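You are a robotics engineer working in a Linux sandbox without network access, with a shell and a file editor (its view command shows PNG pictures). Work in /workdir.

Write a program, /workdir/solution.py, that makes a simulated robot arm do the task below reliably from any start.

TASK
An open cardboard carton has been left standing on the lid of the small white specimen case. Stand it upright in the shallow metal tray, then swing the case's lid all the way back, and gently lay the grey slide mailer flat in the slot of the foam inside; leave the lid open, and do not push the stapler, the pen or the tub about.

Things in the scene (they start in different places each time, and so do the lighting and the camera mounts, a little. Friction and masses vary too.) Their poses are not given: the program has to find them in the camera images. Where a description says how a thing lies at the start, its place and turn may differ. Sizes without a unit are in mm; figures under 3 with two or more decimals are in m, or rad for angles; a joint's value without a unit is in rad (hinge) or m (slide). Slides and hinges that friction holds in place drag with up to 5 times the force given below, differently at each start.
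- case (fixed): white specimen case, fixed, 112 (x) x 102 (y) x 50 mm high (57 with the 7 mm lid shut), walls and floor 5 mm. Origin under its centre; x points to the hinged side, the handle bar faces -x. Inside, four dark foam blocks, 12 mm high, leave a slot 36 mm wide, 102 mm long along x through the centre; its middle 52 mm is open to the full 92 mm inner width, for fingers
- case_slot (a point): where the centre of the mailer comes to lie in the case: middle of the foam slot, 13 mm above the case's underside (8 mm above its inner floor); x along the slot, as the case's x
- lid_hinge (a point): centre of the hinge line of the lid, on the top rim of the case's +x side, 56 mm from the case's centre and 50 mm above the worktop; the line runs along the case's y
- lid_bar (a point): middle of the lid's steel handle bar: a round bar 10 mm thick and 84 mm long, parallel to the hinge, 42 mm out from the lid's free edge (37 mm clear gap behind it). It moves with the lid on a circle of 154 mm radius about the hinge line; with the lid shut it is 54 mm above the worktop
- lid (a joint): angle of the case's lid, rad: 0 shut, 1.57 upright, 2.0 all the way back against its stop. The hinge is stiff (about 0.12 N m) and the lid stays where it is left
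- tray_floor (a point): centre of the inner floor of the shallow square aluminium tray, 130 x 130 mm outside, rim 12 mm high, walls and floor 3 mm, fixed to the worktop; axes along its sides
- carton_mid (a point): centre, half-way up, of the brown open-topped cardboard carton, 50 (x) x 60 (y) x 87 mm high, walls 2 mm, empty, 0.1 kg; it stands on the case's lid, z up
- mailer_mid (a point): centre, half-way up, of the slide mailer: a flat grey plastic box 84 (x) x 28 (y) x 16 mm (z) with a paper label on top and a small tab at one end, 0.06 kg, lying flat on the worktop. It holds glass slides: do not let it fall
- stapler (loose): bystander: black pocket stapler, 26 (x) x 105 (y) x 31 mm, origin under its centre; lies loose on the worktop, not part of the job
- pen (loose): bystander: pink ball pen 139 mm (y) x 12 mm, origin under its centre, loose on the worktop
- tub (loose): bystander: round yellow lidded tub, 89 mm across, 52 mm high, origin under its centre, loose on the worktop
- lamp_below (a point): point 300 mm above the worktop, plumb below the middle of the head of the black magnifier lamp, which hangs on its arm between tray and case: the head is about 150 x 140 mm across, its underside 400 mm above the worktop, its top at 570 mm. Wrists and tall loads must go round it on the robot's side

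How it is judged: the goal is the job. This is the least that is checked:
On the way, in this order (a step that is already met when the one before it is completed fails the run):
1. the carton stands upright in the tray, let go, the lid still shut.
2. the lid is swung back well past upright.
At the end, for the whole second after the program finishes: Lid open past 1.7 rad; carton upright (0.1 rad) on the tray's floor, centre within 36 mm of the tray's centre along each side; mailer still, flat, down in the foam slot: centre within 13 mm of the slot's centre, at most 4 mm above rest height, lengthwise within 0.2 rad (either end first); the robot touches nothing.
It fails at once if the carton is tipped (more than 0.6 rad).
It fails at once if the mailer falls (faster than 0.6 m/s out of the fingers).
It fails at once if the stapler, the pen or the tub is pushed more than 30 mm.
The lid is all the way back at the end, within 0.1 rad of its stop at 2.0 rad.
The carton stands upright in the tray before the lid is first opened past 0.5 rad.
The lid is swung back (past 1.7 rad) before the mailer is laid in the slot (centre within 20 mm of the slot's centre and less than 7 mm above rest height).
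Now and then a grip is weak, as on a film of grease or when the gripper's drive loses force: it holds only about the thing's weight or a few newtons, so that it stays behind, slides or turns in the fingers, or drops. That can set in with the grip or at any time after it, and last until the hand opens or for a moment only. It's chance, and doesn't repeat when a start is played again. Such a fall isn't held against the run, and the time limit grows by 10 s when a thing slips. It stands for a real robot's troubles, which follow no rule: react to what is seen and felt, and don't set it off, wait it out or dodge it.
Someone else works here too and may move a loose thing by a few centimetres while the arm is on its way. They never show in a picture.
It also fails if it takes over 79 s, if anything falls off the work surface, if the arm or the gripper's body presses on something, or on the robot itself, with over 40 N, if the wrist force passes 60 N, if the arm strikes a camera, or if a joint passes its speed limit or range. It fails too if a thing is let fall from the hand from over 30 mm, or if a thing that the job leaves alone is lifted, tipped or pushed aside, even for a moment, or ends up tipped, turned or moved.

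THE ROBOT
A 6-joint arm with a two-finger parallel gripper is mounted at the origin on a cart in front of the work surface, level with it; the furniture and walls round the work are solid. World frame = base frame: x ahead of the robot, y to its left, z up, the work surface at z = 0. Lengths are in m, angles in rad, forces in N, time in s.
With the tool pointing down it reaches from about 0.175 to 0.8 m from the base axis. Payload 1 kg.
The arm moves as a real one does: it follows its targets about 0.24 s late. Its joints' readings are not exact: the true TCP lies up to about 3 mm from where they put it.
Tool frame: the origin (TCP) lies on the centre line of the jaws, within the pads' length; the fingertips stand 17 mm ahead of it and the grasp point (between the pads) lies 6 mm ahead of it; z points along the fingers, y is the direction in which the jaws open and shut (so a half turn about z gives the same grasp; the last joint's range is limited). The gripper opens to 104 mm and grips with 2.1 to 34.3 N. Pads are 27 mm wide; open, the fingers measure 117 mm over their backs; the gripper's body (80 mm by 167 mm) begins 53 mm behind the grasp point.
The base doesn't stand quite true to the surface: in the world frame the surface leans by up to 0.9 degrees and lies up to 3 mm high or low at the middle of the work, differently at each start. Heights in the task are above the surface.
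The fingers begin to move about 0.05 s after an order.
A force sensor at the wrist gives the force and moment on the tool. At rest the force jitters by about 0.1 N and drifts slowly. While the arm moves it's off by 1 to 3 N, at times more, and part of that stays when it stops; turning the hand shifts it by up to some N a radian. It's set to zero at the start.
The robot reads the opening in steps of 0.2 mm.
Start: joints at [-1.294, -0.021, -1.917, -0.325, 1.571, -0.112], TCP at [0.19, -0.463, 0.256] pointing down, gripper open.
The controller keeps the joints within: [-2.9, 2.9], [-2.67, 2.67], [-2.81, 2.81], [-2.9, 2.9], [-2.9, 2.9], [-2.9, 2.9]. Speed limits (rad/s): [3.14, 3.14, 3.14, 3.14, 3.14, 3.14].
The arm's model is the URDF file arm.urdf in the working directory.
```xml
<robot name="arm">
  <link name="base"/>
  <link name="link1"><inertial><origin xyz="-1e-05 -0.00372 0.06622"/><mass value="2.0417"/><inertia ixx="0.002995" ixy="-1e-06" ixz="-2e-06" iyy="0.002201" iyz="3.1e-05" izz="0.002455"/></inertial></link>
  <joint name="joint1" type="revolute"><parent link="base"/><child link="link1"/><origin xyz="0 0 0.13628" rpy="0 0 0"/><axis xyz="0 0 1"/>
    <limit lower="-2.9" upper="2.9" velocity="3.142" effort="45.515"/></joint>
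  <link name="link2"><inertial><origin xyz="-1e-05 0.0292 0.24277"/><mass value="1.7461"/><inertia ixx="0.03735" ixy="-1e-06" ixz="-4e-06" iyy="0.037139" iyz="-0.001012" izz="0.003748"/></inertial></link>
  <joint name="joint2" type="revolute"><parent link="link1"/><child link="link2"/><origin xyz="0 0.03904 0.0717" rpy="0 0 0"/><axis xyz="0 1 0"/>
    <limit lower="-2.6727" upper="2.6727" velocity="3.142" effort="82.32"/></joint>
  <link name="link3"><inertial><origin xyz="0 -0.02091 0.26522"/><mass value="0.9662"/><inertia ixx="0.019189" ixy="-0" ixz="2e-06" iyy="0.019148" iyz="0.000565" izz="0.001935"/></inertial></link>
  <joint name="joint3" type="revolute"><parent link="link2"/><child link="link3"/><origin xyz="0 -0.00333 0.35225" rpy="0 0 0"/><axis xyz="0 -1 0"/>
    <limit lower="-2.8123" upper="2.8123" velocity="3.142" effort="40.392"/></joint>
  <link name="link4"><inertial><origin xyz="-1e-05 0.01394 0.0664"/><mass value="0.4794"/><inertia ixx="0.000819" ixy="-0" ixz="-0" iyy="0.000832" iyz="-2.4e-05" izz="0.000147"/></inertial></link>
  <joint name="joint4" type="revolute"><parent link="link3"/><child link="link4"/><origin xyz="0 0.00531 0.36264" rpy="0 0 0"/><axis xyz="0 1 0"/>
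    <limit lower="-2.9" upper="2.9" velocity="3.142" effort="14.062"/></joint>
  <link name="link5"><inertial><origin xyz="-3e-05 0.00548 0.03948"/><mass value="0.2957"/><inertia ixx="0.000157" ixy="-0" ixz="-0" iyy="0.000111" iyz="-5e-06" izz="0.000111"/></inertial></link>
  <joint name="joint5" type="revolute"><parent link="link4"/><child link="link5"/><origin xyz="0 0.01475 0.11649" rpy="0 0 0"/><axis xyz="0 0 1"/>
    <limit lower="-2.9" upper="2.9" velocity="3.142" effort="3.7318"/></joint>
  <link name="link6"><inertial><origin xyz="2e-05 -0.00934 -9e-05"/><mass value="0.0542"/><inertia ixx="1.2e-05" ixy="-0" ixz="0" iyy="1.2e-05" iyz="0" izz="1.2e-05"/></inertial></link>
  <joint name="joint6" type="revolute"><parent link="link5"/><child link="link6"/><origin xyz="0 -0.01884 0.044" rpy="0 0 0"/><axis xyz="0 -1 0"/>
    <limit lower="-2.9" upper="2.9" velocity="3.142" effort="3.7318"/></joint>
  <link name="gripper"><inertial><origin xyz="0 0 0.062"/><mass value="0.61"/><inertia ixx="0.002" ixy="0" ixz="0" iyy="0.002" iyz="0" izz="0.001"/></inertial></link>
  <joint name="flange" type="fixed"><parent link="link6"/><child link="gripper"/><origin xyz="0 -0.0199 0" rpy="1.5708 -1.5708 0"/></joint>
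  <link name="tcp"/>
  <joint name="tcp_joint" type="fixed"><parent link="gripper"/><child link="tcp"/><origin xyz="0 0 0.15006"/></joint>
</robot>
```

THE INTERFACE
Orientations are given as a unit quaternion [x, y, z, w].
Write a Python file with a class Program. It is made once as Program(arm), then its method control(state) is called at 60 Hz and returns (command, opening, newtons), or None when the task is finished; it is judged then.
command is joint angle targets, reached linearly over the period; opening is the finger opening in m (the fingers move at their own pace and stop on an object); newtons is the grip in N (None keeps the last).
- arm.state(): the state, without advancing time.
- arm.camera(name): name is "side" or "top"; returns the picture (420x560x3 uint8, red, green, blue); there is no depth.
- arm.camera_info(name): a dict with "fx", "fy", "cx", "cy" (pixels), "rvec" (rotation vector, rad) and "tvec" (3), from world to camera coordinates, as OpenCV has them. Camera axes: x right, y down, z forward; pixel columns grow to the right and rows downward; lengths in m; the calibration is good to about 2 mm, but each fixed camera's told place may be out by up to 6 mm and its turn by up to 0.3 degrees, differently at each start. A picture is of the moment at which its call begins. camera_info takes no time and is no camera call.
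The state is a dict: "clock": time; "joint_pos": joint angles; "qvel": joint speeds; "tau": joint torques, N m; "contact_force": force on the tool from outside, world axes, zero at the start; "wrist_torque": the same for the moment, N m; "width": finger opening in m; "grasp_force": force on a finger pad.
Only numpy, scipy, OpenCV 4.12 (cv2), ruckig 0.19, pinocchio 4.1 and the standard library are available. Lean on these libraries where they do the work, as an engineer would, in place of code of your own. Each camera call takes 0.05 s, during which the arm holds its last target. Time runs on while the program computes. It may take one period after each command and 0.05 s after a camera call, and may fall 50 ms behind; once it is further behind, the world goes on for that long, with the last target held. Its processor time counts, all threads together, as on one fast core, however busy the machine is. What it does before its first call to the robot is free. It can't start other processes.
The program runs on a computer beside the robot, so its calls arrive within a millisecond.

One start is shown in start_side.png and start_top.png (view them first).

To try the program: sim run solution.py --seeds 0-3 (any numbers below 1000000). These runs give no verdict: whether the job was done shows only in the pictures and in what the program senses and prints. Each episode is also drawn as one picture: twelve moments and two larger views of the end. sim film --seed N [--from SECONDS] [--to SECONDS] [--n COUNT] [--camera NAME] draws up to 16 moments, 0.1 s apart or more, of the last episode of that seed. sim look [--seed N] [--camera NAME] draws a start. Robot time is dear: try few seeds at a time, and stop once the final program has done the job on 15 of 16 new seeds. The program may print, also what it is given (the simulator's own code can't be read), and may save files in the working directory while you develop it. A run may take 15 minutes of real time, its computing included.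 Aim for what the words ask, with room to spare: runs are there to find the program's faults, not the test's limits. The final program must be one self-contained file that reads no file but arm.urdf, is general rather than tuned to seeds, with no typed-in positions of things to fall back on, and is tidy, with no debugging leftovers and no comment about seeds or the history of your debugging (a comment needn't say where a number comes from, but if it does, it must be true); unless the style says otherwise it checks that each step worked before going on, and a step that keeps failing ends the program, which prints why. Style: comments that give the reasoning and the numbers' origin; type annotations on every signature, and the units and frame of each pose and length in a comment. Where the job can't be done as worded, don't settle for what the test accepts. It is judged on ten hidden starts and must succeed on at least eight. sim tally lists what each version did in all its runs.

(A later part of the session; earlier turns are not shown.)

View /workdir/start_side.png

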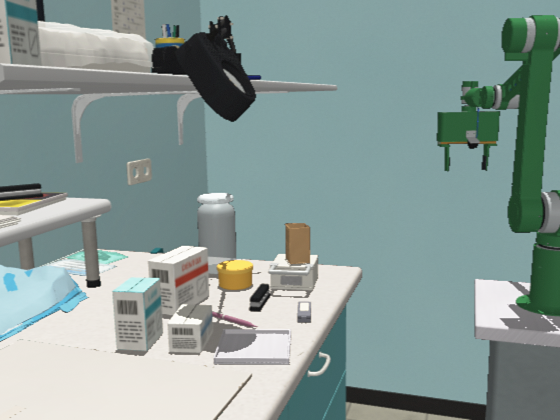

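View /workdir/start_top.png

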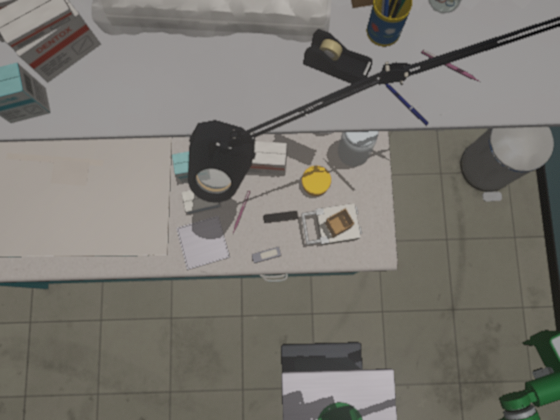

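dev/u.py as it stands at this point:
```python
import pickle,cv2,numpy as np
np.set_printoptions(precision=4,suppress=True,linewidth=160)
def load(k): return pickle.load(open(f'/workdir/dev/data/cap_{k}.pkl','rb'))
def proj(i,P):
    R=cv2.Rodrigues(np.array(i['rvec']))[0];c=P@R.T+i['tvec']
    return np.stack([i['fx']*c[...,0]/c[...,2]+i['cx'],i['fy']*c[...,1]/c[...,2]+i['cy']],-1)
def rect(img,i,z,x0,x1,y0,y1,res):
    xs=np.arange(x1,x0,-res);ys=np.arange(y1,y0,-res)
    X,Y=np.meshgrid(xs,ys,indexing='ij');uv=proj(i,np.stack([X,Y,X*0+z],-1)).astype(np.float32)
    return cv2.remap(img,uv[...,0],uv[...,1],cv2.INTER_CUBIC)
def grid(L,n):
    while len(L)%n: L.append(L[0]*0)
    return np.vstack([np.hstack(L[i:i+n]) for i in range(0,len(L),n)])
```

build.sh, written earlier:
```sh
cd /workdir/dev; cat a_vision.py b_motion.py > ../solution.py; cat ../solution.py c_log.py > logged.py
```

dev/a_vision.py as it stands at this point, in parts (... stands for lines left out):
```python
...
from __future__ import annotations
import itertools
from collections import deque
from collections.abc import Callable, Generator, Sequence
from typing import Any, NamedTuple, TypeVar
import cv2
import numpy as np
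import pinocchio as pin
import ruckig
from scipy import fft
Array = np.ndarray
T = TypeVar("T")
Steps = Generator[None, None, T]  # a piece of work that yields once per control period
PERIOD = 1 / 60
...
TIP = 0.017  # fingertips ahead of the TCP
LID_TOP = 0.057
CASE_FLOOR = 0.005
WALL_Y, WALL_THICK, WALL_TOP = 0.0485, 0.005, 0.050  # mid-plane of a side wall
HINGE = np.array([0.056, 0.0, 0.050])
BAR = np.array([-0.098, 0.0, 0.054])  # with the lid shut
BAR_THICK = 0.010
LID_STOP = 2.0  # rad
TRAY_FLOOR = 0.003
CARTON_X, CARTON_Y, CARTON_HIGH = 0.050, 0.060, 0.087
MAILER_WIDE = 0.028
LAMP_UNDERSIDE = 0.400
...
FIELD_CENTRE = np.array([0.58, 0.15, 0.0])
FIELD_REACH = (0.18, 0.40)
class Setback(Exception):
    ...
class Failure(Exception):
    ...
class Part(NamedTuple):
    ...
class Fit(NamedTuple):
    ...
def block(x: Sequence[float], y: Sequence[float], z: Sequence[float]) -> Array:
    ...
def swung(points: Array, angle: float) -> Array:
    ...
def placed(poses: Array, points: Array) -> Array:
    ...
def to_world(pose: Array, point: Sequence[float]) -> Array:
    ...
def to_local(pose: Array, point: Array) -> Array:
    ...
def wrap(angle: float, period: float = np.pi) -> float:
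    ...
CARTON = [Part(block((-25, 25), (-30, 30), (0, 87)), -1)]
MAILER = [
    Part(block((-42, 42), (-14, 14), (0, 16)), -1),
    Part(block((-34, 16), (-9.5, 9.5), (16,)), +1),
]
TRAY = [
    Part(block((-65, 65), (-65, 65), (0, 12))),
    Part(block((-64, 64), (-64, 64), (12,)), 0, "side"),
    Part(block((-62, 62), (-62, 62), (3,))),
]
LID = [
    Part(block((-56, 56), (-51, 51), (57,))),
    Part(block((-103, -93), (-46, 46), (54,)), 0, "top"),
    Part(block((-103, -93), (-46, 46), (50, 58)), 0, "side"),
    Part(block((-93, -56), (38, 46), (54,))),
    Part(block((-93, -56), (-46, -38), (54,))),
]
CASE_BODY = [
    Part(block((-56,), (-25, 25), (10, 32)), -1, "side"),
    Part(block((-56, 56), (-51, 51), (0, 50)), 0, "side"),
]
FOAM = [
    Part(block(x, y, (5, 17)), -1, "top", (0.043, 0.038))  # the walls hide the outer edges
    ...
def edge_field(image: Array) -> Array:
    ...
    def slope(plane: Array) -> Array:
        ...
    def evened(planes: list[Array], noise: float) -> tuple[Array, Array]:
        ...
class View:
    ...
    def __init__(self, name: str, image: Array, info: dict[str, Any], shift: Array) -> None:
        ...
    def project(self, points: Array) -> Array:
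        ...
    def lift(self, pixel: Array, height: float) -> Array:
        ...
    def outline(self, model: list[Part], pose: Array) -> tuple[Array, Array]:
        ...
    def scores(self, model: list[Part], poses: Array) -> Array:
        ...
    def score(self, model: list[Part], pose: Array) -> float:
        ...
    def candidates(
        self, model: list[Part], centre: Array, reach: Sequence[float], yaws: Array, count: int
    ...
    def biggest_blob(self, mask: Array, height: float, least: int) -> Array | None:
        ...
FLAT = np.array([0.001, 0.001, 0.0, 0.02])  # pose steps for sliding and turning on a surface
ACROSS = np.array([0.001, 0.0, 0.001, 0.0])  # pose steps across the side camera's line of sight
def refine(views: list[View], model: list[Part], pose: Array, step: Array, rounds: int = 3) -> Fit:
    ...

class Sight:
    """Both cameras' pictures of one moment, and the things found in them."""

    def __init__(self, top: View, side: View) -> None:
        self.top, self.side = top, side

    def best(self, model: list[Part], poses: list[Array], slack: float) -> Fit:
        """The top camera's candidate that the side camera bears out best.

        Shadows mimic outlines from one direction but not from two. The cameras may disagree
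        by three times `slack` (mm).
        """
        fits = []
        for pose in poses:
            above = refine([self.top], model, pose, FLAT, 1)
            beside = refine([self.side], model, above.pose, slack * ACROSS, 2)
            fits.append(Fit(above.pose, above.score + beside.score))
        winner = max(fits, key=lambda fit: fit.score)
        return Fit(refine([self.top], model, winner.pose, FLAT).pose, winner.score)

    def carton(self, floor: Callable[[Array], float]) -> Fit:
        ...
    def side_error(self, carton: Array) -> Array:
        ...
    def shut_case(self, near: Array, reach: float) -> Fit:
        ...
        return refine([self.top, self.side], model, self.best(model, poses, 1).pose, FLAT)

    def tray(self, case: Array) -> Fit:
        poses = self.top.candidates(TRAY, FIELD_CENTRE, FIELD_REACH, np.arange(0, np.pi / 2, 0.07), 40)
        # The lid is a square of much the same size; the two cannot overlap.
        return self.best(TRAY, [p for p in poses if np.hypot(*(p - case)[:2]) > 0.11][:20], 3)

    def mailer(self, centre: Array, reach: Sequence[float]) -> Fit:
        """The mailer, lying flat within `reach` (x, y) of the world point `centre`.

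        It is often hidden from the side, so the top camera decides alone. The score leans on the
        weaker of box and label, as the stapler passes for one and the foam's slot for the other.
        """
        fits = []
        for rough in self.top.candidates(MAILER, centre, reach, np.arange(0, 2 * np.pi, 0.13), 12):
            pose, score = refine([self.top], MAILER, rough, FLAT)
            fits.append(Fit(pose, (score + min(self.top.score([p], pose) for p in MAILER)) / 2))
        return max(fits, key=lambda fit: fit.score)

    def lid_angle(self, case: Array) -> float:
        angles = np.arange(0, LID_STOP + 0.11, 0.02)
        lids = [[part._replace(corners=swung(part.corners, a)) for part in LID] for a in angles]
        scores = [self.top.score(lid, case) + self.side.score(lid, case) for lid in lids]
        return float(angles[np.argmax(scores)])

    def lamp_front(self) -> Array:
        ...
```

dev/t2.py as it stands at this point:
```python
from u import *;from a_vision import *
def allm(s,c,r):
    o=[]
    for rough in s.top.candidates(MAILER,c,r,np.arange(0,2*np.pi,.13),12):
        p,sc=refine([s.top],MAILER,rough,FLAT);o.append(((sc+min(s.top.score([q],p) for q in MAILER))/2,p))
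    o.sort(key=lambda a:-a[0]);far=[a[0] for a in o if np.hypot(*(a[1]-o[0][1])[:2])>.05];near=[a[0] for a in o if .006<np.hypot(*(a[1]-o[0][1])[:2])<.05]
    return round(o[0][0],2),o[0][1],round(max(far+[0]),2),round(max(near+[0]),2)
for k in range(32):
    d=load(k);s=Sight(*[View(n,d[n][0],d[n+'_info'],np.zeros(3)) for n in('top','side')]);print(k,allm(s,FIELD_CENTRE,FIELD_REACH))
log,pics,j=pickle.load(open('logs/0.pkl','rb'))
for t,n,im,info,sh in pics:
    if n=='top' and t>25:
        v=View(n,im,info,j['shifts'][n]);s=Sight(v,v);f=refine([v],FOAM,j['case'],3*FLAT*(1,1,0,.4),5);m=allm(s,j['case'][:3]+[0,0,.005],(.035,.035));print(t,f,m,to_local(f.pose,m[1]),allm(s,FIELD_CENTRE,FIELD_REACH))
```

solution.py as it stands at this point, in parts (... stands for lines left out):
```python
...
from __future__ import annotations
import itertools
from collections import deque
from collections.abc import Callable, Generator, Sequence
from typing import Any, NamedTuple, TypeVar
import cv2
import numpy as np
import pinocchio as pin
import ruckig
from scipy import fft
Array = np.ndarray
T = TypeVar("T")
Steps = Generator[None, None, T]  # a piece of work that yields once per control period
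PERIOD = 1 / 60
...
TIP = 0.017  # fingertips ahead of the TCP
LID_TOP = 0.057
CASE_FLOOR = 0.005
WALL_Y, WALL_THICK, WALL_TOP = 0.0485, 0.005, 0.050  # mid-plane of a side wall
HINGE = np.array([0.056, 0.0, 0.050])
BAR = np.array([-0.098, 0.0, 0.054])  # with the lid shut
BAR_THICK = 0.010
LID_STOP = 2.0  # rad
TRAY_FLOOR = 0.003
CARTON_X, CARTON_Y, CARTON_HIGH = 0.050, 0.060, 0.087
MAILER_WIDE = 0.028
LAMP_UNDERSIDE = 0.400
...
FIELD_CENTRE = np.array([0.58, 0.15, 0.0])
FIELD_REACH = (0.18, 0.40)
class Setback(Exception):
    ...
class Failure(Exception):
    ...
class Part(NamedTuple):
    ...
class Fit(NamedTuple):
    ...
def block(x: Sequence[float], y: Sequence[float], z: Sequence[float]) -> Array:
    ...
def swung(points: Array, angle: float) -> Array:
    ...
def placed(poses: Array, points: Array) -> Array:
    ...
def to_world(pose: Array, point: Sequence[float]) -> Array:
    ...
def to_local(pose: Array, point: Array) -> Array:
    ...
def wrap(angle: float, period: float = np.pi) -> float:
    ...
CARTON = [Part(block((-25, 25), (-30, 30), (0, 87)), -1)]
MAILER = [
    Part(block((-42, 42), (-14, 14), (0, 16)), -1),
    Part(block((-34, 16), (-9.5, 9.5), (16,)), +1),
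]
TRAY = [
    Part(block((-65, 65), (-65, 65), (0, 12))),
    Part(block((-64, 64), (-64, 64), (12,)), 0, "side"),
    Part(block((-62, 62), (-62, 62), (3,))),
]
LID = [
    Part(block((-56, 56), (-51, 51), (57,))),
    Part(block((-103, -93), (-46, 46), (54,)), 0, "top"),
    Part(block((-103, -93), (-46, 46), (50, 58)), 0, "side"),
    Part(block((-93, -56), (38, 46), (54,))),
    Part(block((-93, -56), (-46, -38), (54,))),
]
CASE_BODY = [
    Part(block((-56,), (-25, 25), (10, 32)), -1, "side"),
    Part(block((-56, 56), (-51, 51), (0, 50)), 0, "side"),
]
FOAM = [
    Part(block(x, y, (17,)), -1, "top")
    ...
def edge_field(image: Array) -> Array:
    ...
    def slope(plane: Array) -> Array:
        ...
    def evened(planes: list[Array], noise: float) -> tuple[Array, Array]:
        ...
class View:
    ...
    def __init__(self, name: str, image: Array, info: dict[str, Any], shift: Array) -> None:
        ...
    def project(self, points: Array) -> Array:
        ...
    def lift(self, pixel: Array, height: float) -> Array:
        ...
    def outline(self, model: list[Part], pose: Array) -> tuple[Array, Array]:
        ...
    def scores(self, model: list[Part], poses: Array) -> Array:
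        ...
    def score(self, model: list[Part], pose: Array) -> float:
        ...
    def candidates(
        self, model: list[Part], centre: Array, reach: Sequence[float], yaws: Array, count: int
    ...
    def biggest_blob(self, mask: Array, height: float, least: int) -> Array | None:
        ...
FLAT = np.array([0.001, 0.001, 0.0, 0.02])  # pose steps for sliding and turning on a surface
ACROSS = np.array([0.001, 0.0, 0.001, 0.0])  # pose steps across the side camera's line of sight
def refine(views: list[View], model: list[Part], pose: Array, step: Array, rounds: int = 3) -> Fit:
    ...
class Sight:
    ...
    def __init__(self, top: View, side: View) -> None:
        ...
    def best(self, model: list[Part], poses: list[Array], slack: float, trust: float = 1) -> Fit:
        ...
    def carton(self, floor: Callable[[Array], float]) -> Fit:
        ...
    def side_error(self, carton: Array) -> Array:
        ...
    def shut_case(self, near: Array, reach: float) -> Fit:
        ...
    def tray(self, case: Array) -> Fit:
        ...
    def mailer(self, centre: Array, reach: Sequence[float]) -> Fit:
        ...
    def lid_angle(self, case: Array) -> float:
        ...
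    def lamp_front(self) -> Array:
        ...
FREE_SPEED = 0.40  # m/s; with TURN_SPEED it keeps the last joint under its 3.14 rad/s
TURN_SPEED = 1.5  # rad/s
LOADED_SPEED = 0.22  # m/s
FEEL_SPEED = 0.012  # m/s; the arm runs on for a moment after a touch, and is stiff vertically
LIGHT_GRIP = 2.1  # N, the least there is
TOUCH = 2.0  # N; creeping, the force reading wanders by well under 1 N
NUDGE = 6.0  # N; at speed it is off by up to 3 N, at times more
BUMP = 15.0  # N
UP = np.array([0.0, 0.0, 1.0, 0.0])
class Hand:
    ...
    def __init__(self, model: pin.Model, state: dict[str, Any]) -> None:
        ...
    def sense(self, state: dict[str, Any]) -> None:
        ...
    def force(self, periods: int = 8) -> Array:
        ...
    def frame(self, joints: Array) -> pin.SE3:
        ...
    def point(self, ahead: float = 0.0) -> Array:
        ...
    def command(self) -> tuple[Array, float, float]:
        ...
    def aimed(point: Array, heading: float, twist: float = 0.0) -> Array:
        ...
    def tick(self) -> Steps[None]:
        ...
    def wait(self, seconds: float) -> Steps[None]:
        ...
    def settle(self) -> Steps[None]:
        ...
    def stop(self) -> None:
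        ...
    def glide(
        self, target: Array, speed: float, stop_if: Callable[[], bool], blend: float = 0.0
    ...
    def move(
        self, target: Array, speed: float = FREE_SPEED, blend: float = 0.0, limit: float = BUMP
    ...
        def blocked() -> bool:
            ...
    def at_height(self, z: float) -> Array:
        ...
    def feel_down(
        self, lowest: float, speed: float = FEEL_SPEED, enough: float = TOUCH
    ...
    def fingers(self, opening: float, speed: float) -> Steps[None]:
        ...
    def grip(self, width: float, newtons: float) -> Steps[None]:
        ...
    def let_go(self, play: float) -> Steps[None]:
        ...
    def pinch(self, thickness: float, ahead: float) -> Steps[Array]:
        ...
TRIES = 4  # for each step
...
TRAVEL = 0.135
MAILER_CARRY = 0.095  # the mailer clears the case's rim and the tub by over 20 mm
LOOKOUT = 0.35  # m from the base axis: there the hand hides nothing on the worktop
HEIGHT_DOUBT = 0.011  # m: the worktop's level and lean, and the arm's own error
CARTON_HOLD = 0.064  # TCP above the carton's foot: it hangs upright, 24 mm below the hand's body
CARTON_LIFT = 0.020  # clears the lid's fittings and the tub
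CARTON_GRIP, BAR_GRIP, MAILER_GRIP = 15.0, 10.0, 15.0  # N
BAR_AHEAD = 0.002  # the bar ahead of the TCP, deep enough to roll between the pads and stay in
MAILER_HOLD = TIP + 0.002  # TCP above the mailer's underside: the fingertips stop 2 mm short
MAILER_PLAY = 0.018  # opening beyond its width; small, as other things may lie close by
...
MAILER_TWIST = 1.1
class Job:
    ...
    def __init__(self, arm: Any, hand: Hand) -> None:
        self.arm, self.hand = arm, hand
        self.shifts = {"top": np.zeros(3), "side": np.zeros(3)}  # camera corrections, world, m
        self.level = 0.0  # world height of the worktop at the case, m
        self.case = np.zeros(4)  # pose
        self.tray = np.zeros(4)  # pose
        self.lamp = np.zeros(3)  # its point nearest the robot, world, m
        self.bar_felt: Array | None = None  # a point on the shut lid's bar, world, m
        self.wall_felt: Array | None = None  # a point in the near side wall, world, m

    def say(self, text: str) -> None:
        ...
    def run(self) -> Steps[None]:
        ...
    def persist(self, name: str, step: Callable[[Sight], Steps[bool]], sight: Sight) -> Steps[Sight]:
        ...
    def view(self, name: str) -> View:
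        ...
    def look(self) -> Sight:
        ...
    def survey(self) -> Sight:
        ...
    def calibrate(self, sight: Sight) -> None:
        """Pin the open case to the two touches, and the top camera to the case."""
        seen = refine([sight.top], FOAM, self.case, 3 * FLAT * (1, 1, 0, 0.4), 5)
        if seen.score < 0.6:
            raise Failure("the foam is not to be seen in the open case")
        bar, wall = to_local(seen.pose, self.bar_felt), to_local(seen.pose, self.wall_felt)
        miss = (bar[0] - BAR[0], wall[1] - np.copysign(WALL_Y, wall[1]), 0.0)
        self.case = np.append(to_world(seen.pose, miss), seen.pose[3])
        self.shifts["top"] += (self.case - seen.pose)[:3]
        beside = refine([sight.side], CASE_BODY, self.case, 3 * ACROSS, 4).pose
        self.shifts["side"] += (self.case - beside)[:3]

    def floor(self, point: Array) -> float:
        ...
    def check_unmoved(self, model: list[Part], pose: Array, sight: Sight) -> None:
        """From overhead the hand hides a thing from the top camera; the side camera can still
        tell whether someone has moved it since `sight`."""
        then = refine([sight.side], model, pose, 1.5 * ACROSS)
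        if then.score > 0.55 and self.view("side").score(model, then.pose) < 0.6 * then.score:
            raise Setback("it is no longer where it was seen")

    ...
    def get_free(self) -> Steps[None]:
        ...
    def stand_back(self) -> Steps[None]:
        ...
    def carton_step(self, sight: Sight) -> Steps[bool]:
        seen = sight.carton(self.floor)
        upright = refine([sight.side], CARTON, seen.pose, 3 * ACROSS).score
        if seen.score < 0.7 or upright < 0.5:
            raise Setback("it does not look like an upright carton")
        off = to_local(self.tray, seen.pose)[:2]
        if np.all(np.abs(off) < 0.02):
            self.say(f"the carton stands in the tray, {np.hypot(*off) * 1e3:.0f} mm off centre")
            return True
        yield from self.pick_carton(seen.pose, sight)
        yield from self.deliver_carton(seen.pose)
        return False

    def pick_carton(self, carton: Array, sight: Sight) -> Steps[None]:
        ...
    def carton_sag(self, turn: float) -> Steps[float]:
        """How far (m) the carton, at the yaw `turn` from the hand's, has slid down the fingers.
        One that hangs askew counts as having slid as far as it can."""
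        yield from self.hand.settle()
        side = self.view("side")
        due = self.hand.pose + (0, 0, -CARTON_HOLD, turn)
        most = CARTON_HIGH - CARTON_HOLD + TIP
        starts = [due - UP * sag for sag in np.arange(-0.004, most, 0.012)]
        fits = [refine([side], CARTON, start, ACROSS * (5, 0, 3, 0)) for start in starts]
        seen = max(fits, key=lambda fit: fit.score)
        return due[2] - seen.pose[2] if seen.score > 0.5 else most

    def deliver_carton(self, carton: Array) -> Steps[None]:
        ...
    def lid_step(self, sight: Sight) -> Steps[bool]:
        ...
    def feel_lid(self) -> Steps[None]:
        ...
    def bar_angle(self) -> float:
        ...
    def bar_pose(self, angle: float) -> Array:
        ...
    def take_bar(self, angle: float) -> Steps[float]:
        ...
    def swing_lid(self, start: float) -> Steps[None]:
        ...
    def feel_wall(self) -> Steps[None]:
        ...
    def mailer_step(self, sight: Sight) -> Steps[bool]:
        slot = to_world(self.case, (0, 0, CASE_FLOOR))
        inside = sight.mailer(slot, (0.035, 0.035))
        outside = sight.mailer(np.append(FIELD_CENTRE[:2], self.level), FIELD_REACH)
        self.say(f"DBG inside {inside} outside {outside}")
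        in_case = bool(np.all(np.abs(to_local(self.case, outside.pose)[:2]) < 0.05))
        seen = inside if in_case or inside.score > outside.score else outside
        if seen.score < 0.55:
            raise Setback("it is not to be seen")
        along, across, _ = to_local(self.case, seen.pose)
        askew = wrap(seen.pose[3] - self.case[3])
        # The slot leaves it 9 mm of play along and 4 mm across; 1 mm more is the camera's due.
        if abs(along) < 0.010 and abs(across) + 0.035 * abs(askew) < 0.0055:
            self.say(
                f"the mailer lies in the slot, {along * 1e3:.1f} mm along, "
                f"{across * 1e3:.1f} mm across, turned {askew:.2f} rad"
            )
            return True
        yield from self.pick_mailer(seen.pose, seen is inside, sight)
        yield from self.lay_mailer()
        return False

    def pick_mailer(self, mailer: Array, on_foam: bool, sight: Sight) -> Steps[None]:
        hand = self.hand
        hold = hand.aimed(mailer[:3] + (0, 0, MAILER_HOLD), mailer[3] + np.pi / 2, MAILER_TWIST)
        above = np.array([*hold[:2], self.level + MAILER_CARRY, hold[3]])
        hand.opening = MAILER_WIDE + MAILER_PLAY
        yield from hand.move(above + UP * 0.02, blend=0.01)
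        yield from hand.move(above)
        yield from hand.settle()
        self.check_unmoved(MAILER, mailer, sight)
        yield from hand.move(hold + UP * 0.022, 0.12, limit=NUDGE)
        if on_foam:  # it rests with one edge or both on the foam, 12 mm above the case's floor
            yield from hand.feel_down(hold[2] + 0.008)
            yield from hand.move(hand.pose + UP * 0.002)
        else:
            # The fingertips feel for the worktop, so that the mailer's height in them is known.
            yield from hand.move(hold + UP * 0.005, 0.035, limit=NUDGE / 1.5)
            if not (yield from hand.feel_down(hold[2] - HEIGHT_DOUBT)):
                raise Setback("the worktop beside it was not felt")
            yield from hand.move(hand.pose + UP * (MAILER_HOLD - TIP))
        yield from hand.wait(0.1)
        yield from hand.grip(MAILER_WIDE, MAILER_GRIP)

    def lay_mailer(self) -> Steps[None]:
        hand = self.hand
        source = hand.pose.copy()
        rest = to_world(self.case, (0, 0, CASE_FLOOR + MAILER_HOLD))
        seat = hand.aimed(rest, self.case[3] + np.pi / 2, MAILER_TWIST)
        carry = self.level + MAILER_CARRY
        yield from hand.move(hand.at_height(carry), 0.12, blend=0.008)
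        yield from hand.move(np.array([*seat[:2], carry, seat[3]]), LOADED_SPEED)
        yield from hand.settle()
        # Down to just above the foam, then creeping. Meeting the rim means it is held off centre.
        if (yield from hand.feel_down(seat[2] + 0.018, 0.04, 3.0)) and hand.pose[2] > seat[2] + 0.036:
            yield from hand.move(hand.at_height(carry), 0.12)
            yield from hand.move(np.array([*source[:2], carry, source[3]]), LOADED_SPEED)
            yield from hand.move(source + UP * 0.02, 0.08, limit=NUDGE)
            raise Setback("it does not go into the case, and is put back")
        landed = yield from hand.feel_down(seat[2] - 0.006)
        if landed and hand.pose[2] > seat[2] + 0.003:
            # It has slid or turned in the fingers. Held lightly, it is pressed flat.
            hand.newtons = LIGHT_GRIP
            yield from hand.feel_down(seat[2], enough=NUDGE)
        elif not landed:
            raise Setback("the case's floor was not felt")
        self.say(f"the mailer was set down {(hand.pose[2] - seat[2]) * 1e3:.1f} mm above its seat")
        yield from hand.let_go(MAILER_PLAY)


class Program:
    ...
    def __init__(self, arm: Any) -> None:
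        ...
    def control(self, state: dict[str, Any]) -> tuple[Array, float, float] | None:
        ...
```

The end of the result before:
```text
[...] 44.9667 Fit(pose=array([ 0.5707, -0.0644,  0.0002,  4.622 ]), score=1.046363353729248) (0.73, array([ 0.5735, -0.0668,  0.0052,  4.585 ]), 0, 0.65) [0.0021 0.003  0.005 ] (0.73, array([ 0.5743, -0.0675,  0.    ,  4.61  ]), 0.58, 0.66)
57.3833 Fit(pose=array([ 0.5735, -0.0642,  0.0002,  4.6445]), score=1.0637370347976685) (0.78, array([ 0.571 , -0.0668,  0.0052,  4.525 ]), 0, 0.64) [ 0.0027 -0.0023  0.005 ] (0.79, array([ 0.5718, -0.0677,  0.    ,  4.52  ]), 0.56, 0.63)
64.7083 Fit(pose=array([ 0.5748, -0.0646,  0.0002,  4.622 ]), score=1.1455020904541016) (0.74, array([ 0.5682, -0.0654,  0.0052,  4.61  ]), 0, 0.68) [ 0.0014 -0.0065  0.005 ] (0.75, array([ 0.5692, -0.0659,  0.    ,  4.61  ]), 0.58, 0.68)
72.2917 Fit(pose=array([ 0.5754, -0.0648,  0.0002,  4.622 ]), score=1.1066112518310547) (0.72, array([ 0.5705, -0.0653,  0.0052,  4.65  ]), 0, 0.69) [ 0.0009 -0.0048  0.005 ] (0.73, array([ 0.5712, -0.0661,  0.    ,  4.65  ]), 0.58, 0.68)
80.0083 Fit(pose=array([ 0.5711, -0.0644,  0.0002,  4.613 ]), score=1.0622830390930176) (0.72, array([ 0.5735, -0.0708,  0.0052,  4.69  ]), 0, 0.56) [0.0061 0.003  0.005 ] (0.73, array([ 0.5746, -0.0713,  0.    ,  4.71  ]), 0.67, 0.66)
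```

```bash
cd /workdir/dev; cat > ed.py <<'E'
class F:
    def __init__(s,n): s.n=n;s.s=open(n).read()
    def rep(s,a,b):
        assert s.s.count(a)==1,(s.s.count(a),a)
        s.s=s.s.replace(a,b)
    def span(s,a,b,t):
        i=s.s.index(a);j=s.s.index(b,i);s.s=s.s[:i]+t+s.s[j:]
    def save(s): open(s.n,'w').write(s.s)
E
python3 - <<'E'
from ed import F
f=F('a_vision.py')
f.span("    def mailer(","    def lid_angle",'''    def mailer_score(self, pose: Array) -> float:
        """How much the top picture looks like the mailer at `pose`. All four sides of the label
        must show: the stapler passes for its box, and the foam's slot for half of its label."""
        points, due = self.top.outline(MAILER[1:], pose)
        pixels = self.top.project(placed(pose, points)).astype(np.float32)
        found = cv2.remap(self.top.edges, pixels[None], None, cv2.INTER_LINEAR)[0]
        matches = (found * due).sum(axis=1) * len(due)
        weakest = min(matches[(due == side).all(axis=1)].mean() for side in np.unique(due, axis=0))
        return 0.6 * self.top.score(MAILER, pose) + 0.4 * float(weakest)

    def mailer(self, case: Array) -> tuple[Fit, bool]:
        """The mailer, lying on the worktop or in the open case, and whether it is in the case."""
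        yaws = np.arange(0, 2 * np.pi, 0.13)
        worktop = np.append(FIELD_CENTRE[:2], case[2])
        floor = to_world(case, (0, 0, CASE_FLOOR))
        ranked = []
        for inside, centre, reach in ((False, worktop, FIELD_REACH), (True, floor, (0.04, 0.04))):
            for rough in self.top.candidates(MAILER, centre, reach, yaws, 14):
                pose = refine([self.top], MAILER, rough, FLAT).pose
                score = self.mailer_score(pose)
                corners = [to_local(case, corner) for corner in placed(pose, MAILER[0].corners)]
                if inside and np.all(np.abs(corners)[:, :2] < (0.054, 0.049)):  # between the walls
                    support = 0.5  # the side camera cannot see in, so it is neither for nor against
                elif not inside and np.any(np.abs(to_local(case, pose)[:2]) > 0.055):
                    support = refine([self.side], MAILER, pose, 1.5 * ACROSS, 2).score
                else:
                    continue
                ranked.append((score + 0.5 * support, Fit(pose, score), inside))
        if not ranked:
            raise Setback("the mailer is not to be seen")
        return max(ranked, key=lambda entry: entry[0])[1:]

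''')
f.rep('''    def best(self, model: list[Part], poses: list[Array], slack: float) -> Fit:''','''    def best(self, model: list[Part], poses: list[Array], slack: float) -> Fit:''')
f.save()
f=F('b_motion.py')
f.span("        slot = to_world(self.case, (0, 0, CASE_FLOOR))","        along, across",'''        seen, inside = sight.mailer(self.case)
        self.say(f"DBG mailer {seen} {inside}")
        if seen.score < 0.5:
            raise Setback("it is not to be seen")
''')
f.span("        # The slot leaves it 9 mm","            self.say(",'''        # The slot leaves it 4 mm of play across. The camera is good to about 2 mm: it gets the
        # benefit of the doubt if the mailer was felt to reach the floor, and otherwise not.
        play = 0.007 if self.seated else 0.003
        self.seated = False
        if inside and abs(across) + 0.035 * abs(askew) < play:
''')
f.rep("seen.pose, seen is inside, sight","seen.pose, inside, sight")
f.rep("on_foam: bool","inside: bool")
f.rep('''        if on_foam:  # it rests with one edge or both on the foam, 12 mm above the case's floor
            yield from hand.feel_down(hold[2] + 0.008)
            yield from hand.move(hand.pose + UP * 0.002)
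''','''        if inside:  # a height that suits it both on the floor and on the foam, 12 mm higher
            if (yield from hand.feel_down(hold[2] + 0.005)):
                yield from hand.move(hand.pose + UP * 0.003)
''')
f.rep('''        self.check_unmoved(MAILER, mailer, sight)
''','''        if not inside:
            self.check_unmoved(MAILER, mailer, sight)
''')
f.rep("seat[2] + 0.003:","seat[2] + 0.004:")
f.rep('''        self.say(f"the mailer was set''','''        self.seated = hand.pose[2] < seat[2] + 0.004
        self.say(f"the mailer was set''')
f.rep('''side wall, world, m
''','''side wall, world, m
        self.seated = False  # the mailer was just felt to reach the slot's floor
''')
f.rep('''        return due[2] - seen.pose[2] if''','''        self.say(f"DBG sag {(due-seen.pose).round(4)} {seen.score:.2f}")
        return due[2] - seen.pose[2] if''')
f.rep('''        if then.score > 0.55 and self.view("side").score(model, then.pose) < 0.6 * then.score:''','''        now = self.view("side").score(model, then.pose)
        self.say(f"DBG unmoved {then.score:.2f} {now:.2f}")
        if then.score > 0.55 and now < 0.6 * then.score:''')
f.rep('''        if seen.score < 0.7 or upright''','''        self.say(f"DBG carton {seen} {upright:.2f}")
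        if seen.score < 0.7 or upright''')
f.rep('''        if seen.score < 0.6:''','''        self.say(f"DBG foam {seen} was {self.case}")
        if seen.score < 0.6:''')
f.save()
E
cat > t2.py <<'E'
from u import *;from a_vision import *;import a_vision,builtins
def mx(r,key=None,**k):
    if isinstance(r,list) and r and isinstance(r[0],tuple) and len(r[0])==3:
        r=sorted(r,key=lambda a:-a[0]);o=[a for a in r if np.hypot(*(a[1].pose-r[0][1].pose)[:2])>.006]
        print('best %.2f (top %.2f)'%(r[0][0],r[0][1].score),r[0][1].pose,r[0][2],'next',[(round(a[0],2),round(a[1].score,2),int(1e3*np.hypot(*(a[1].pose-r[0][1].pose)[:2]))) for a in o[:3]]);return r[0]
    return builtins.max(r,key=key)
a_vision.max=lambda *a,**k: mx(a[0],**k) if len(a)==1 else builtins.max(*a,**k)
if __name__=='__main__':
  for k in range(32):
    d=load(k);s=Sight(*[View(n,d[n][0],d[n+'_info'],np.zeros(3)) for n in('top','side')])
    ca=s.carton(lambda p:.057);s.side.shift=-s.side_error(ca.pose);cs=s.shut_case(ca.pose[:3]*[1,1,0],.045);print(k,end=' ');s.mailer(cs.pose)
  log,pics,j=pickle.load(open('logs/0.pkl','rb'))
  for a,b in zip(pics,pics[1:]):
    if a[1]=='top' and a[0]>25: Sight(*[View(p[1],p[2],p[3],j['shifts'][p[1]]) for p in(a,b)]).mailer(j['case'])
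E
python3 t2.py; sh build.sh; cd ..; sim run dev/logged.py --seeds 1-4
```

```text
0 best 1.70 (top 1.10) [0.5168 0.1727 0.     4.675 ] False next [(1.32, 0.9, 17), (0.99, 0.39, 14), (0.85, 0.25, 6)]
1 best 1.40 (top 0.97) [0.524  0.0945 0.     1.62  ] False next [(1.2, 0.82, 15), (1.08, 0.75, 17), (0.93, 0.51, 6)]
2 best 1.46 (top 0.96) [0.5179 0.2063 0.     4.95  ] False next [(1.27, 0.86, 18), (0.65, 0.34, 20), (0.56, 0.47, 85)]
3 best 1.42 (top 0.82) [0.519  0.1697 0.     4.8   ] False next [(1.22, 0.74, 16), (0.96, 0.37, 6), (0.59, 0.34, 281)]
4 best 1.51 (top 0.98) [0.6071 0.1109 0.     4.51  ] False next [(1.13, 0.83, 17), (1.01, 0.49, 6), (0.67, 0.35, 16)]
5 best 1.57 (top 1.02) [0.494  0.2186 0.     1.55  ] False next [(1.31, 0.81, 16), (1.11, 0.73, 16), (0.59, 0.34, 277)]
6 best 1.27 (top 0.79) [0.5891 0.1084 0.     5.77  ] False next [(0.93, 0.6, 15), (0.78, 0.53, 220), (0.78, 0.53, 221)]
7 best 1.65 (top 1.06) [0.5462 0.1164 0.     4.83  ] False next [(1.32, 0.86, 16), (1.21, 0.75, 14), (0.98, 0.39, 15)]
8 best 1.36 (top 0.91) [0.6062 0.036  0.     1.46  ] False next [(1.13, 0.76, 16), (0.76, 0.41, 18), (0.64, 0.39, 108)]
9 best 1.37 (top 0.82) [0.6159 0.1573 0.     1.75  ] False next [(1.14, 0.71, 17), (0.37, 0.3, 173), (0.34, 0.3, 272)]
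10 best 1.31 (top 0.99) [0.5225 0.1147 0.     3.02  ] False next [(0.49, 0.24, 193), (0.47, 0.22, 192), (0.43, 0.38, 313)]
11 best 1.31 (top 0.91) [0.497  0.0984 0.     0.025 ] False next [(1.01, 0.72, 14), (0.65, 0.24, 6), (0.5, 0.29, 17)]
12 best 1.69 (top 1.09) [0.4741 0.2124 0.     1.68  ] False next [(1.36, 0.92, 17), (1.04, 0.44, 7), (0.93, 0.35, 16)]
13 best 1.50 (top 1.06) [0.5203 0.0966 0.     0.74  ] False next [(1.11, 0.82, 15), (0.67, 0.47, 329), (0.47, 0.3, 243)]
14 best 1.48 (top 0.94) [0.6464 0.1261 0.     4.595 ] False next [(1.15, 0.74, 15), (1.03, 0.49, 7), (0.78, 0.38, 16)]
15 best 1.53 (top 1.02) [0.6468 0.1802 0.     2.495 ] False next [(1.2, 0.86, 18), (0.78, 0.37, 14), (0.72, 0.37, 16)]
16 best 1.35 (top 0.87) [0.4759 0.2339 0.     4.44  ] False next [(1.12, 0.72, 17), (0.76, 0.31, 14), (0.53, 0.39, 267)]
17 best 1.56 (top 0.98) [0.4991 0.1915 0.     1.705 ] False next [(1.31, 0.82, 14), (1.17, 0.6, 6), (0.73, 0.17, 13)]
18 best 1.32 (top 0.84) [0.6107 0.1414 0.     1.3   ] False next [(0.92, 0.65, 16), (0.51, 0.41, 299), (0.49, 0.43, 279)]
19 best 1.60 (top 1.05) [0.6259 0.1673 0.     1.55  ] False next [(1.34, 0.87, 17), (1.04, 0.54, 6), (0.64, 0.39, 15)]
20 best 1.47 (top 1.04) [0.5255 0.1424 0.     4.675 ] False next [(1.41, 0.99, 15), (1.19, 0.78, 20), (1.18, 0.83, 15)]
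21 best 1.46 (top 1.00) [0.4936 0.2463 0.     0.07  ] False next [(1.14, 0.85, 17), (0.57, 0.32, 277), (0.55, 0.36, 198)]
22 best 1.43 (top 0.90) [0.4735 0.1974 0.     1.715 ] False next [(1.18, 0.86, 17), (0.54, 0.29, 274), (0.51, 0.26, 276)]
23 best 1.67 (top 1.03) [0.5305 0.1489 0.     4.865 ] False next [(1.36, 0.87, 16), (0.93, 0.38, 14), (0.86, 0.23, 7)]
24 best 1.18 (top 0.73) [0.5803 0.1584 0.     2.465 ] False next [(0.9, 0.65, 16), (0.46, 0.35, 164), (0.44, 0.19, 181)]
25 best 1.42 (top 0.91) [0.6063 0.1532 0.     1.455 ] False next [(1.16, 0.77, 17), (0.82, 0.3, 6), (0.53, 0.38, 131)]
26 best 1.67 (top 1.08) [0.5589 0.1109 0.     4.98  ] False next [(1.37, 0.91, 17), (1.25, 0.79, 19), (1.05, 0.46, 7)]
27 best 1.46 (top 0.99) [0.5043 0.1773 0.     3.27  ] False next [(1.07, 0.78, 18), (0.83, 0.58, 184), (0.58, 0.44, 218)]
28 best 1.52 (top 0.99) [0.5177 0.1349 0.     4.455 ] False next [(1.29, 0.89, 17), (0.85, 0.32, 16), (0.63, 0.35, 16)]
29 best 1.46 (top 0.97) [0.6205 0.1491 0.     1.6   ] False next [(1.19, 0.83, 17), (0.95, 0.47, 6), (0.68, 0.25, 15)]
30 best 1.62 (top 1.02) [0.4833 0.2571 0.     4.975 ] False next [(1.42, 0.92, 15), (1.15, 0.55, 6), (0.4, 0.41, 163)]
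31 best 1.43 (top 0.89) [0.4828 0.1924 0.     1.42  ] False next [(1.22, 0.77, 16), (1.12, 0.67, 14), (1.0, 0.44, 6)]
best 1.69 (top 1.10) [0.5099 0.1766 0.0002 4.675 ] False next [(1.3, 0.9, 17), (0.92, 0.39, 14), (0.83, 0.25, 6)]
best 1.03 (top 0.78) [ 0.5735 -0.0668  0.0052  4.585 ] True next [(0.57, 0.32, 35), (0.56, 0.43, 437), (0.56, 0.31, 38)]
best 1.10 (top 0.85) [ 0.571  -0.0668  0.0052  4.525 ] True next [(0.61, 0.36, 37), (0.6, 0.35, 38), (0.58, 0.33, 38)]
best 1.10 (top 0.85) [ 0.5682 -0.0654  0.0052  4.61  ] True next [(0.65, 0.4, 40), (0.62, 0.37, 40), (0.6, 0.35, 40)]
best 1.10 (top 0.85) [ 0.5705 -0.0653  0.0052  4.65  ] True next [(0.63, 0.38, 38), (0.61, 0.36, 24), (0.6, 0.35, 39)]
best 1.04 (top 0.79) [ 0.5735 -0.0708  0.0052  4.69  ] True next [(0.6, 0.35, 24), (0.57, 0.32, 35), (0.57, 0.44, 441)]
seed 1: ran (47.05 s, 1.48 s of it while the program computed)
  peaks (forces smoothed over 0.04 s; joint_speed as a share of its limit): {'wrist_N': 13.15, 'joint_speed': 0.53}
  printed:
      0.0 s  DBG carton Fit(pose=array([ 0.49458844, -0.0486199 ,  0.057     ,  2.1375    ]), score=1.187861680984497) 1.19
      2.6 s  DBG unmoved 1.19 1.10
      6.1 s  DBG sag [ 0.0025  0.     -0.001   0.    ] 0.93
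      9.0 s  DBG sag [ 0.0012  0.     -0.0003  0.    ] 0.89
     14.2 s  DBG carton Fit(pose=array([0.52632273, 0.40256921, 0.003     , 1.585     ]), score=1.1987504959106445) 0.97
     14.2 s  the carton stands in the tray, 6 mm off centre
     25.4 s  the lid was led to 2.00 rad
     32.0 s  the lid is back, seen at 2.00 rad
     32.0 s  DBG foam Fit(pose=array([ 4.95207720e-01, -6.27476090e-02,  1.40416755e-04,  4.68550000e+00]), score=1.1838674545288086) was [ 4.95957720e-01 -6.27476090e-02  1.40416755e-04  4.67500000e+00]
     32.0 s  DBG mailer Fit(pose=array([5.27929460e-01, 8.87445415e-02, 1.40416755e-04, 1.62000000e+00]), score=1.0461204051971436) False
     33.9 s  DBG unmoved 0.86 0.78
     43.3 s  the mailer was set down -0.7 mm above its seat
     45.2 s  DBG mailer Fit(pose=array([ 0.50033794, -0.06297085,  0.00514042,  1.57      ]), score=0.7550884246826173) True
     45.2 s  the mailer lies in the slot, 0.1 mm along, 1.1 mm across, turned 0.03 rad
     45.2 s  the lid is back, seen at 2.00 rad
     45.2 s  DBG carton Fit(pose=array([0.53010466, 0.39635645, 0.00314042, 1.585     ]), score=1.1973249912261963) 0.94
     45.2 s  the carton stands in the tray, 1 mm off centre
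     45.2 s  done: carton in the tray, lid back, mailer in its slot
    log 3 shifts {'top': [3.9, -6.2, 0.1], 'side': [2.1, 0.0, -2.6]} case [ 0.499 -0.063  0.     4.685]
seed 2: ran (54.59 s, 1.27 s of it while the program computed)
  peaks (forces smoothed over 0.04 s; joint_speed as a share of its limit): {'wrist_N': 12.84, 'joint_speed': 0.54}; upsets: ['mailer was moved 19 mm at 3.6 s']
  printed:
      0.0 s  DBG carton Fit(pose=array([0.51269783, 0.05007517, 0.057     , 1.9475    ]), score=1.1635775566101074) 1.28
      2.6 s  DBG unmoved 1.28 1.30
      6.0 s  DBG sag [0.    0.    0.017 0.   ] 1.02
      6.0 s  carton: it did not come up with the hand
      9.0 s  DBG carton Fit(pose=array([0.48883907, 0.05122139, 0.057     , 1.0325    ]), score=0.969668984413147) 1.36
     10.9 s  DBG unmoved 1.36 1.26
     14.2 s  DBG sag [-0.0013  0.     -0.0018  0.    ] 1.00
     16.4 s  DBG sag [0.    0.    0.002 0.   ] 0.68
     21.1 s  DBG carton Fit(pose=array([0.53909993, 0.35854933, 0.003     , 1.56      ]), score=1.172424554824829) 0.75
     21.1 s  the carton stands in the tray, 5 mm off centre
     32.5 s  the lid was led to 2.01 rad
     39.1 s  the lid is back, seen at 2.02 rad
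     39.1 s  DBG foam Fit(pose=array([ 5.20137810e-01,  3.72468239e-02, -2.53182594e-03,  4.83300000e+00]), score=1.131885290145874) was [ 5.19387810e-01  3.94968239e-02 -2.53182594e-03  4.83000000e+00]
     39.1 s  DBG mailer Fit(pose=array([ 5.28763614e-01,  1.98291698e-01, -2.53182594e-03,  4.94500000e+00]), score=0.9681685209274291) False
     41.1 s  DBG unmoved 0.79 0.50
     50.8 s  the mailer was set down -1.4 mm above its seat
     52.8 s  DBG mailer Fit(pose=array([5.12014714e-01, 4.00161550e-02, 2.46817406e-03, 4.83500000e+00]), score=0.7065597653388977) True
     52.8 s  the mailer lies in the slot, -1.4 mm along, 0.6 mm across, turned 0.00 rad
     52.8 s  the lid is back, seen at 2.00 rad
     52.8 s  DBG carton Fit(pose=array([5.30591456e-01, 3.59467458e-01, 4.68174064e-04, 1.56000000e+00]), score=1.1694748401641846) 0.78
     52.8 s  the carton stands in the tray, 5 mm off centre
     52.8 s  done: carton in the tray, lid back, mailer in its slot
    log 4 shifts {'top': [-6.0, 0.9, -2.5], 'side': [-9.6, 0.0, 6.1]} case [ 5.120e-01  3.900e-02 -3.000e-03  4.833e+00]
seed 3: ran (48.92 s, 1.27 s of it while the program computed)
  peaks (forces smoothed over 0.04 s; joint_speed as a share of its limit): {'wrist_N': 20.37, 'joint_speed': 0.53}; upsets: ['mailer was moved 25 mm at 3.6 s']
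  printed:
      0.0 s  DBG carton Fit(pose=array([ 0.61026596, -0.09378736,  0.057     ,  2.8075    ]), score=1.191053032875061) 1.20
      2.5 s  DBG unmoved 1.20 1.26
      5.7 s  DBG sag [ 0.005   0.     -0.0018  0.    ] 0.91
      8.9 s  DBG sag [ 0.0012  0.     -0.001   0.    ] 0.79
     13.8 s  DBG carton Fit(pose=array([0.51859028, 0.38105138, 0.003     , 0.0075    ]), score=1.1597620248794556) 1.09
     13.8 s  the carton stands in the tray, 6 mm off centre
     25.9 s  the lid was led to 2.00 rad
     32.8 s  the lid is back, seen at 2.02 rad
     32.8 s  DBG foam Fit(pose=array([ 6.21479058e-01, -9.03530324e-02, -3.87378527e-03,  4.67650000e+00]), score=1.1881742477416992) was [ 6.21104058e-01 -8.88530324e-02 -3.87378527e-03  4.67500000e+00]
     32.8 s  DBG mailer Fit(pose=array([ 5.05186355e-01,  1.98727611e-01, -3.87378527e-03,  4.82500000e+00]), score=0.8093321800231934) False
     34.9 s  DBG unmoved 1.22 0.89
     44.9 s  the mailer was set down -0.8 mm above its seat
     47.1 s  DBG mailer Fit(pose=array([ 6.20362125e-01, -8.91196091e-02,  1.12621473e-03,  4.70500000e+00]), score=0.6486321210861206) True
     47.1 s  the mailer lies in the slot, 0.3 mm along, 0.2 mm across, turned 0.03 rad
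     47.1 s  the lid is back, seen at 2.00 rad
     47.1 s  DBG carton Fit(pose=array([ 0.51748115,  0.38813185, -0.00087379,  0.0075    ]), score=1.15764582157135) 1.03
     47.1 s  the carton stands in the tray, 3 mm off centre
     47.1 s  done: carton in the tray, lid back, mailer in its slot
    log 2 shifts {'top': [-1.0, 7.1, -3.9], 'side': [-0.1, 0.0, -8.1]} case [ 6.200e-01 -8.900e-02 -4.000e-03  4.676e+00]
seed 4: ran (47.1 s, 1.23 s of it while the program computed)
  peaks (forces smoothed over 0.04 s; joint_speed as a share of its limit): {'wrist_N': 13.92, 'joint_speed': 0.52}
  printed:
      0.0 s  DBG carton Fit(pose=array([ 0.52233647, -0.11418578,  0.057     ,  0.1225    ]), score=1.203757643699646) 1.25
      2.2 s  DBG unmoved 1.25 1.19
      5.4 s  DBG sag [0.     0.     0.0005 0.    ] 1.08
      8.6 s  DBG sag [ 0.      0.     -0.0025  0.    ] 0.63
     13.6 s  DBG carton Fit(pose=array([5.45678632e-01, 4.02687243e-01, 3.00000000e-03, 3.11000000e+00]), score=1.2257611751556396) 0.90
     13.6 s  the carton stands in the tray, 4 mm off centre
     24.6 s  the lid was led to 2.00 rad
     31.3 s  the lid is back, seen at 2.02 rad
     31.3 s  DBG foam Fit(pose=array([ 5.15375263e-01, -1.16509514e-01,  3.11654137e-03,  4.67700000e+00]), score=1.1510944366455078) was [ 5.15562763e-01 -1.14634514e-01  3.11654137e-03  4.68000000e+00]
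     31.3 s  DBG mailer Fit(pose=array([6.13404120e-01, 1.11361655e-01, 3.11654137e-03, 4.51000000e+00]), score=0.9863966703414917) False
     33.5 s  DBG unmoved 0.87 0.73
     43.3 s  the mailer was set down -1.0 mm above its seat
     45.3 s  DBG mailer Fit(pose=array([ 0.51743587, -0.1138715 ,  0.00811654,  4.68      ]), score=0.7454282283782959) True
     45.3 s  the mailer lies in the slot, -0.8 mm along, 0.8 mm across, turned 0.00 rad
     45.3 s  the lid is back, seen at 2.00 rad
     45.3 s  DBG carton Fit(pose=array([0.54682162, 0.40309945, 0.00611654, 3.11      ]), score=1.2262308597564697) 1.05
     45.3 s  the carton stands in the tray, 5 mm off centre
     45.3 s  done: carton in the tray, lid back, mailer in its slot
    log 1 shifts {'top': [6.3, 0.4, 3.1], 'side': [-2.5, 0.0, 5.0]} case [ 5.170e-01 -1.150e-01  3.000e-03  4.677e+00]
seed 1 drawn, picture: /workdir/pics/film_38_1.png
seed 2 drawn, picture: /workdir/pics/film_38_2.png
seed 3 drawn, picture: /workdir/pics/film_38_3.png
seed 4 drawn, picture: /workdir/pics/film_38_4.png
4 run
```

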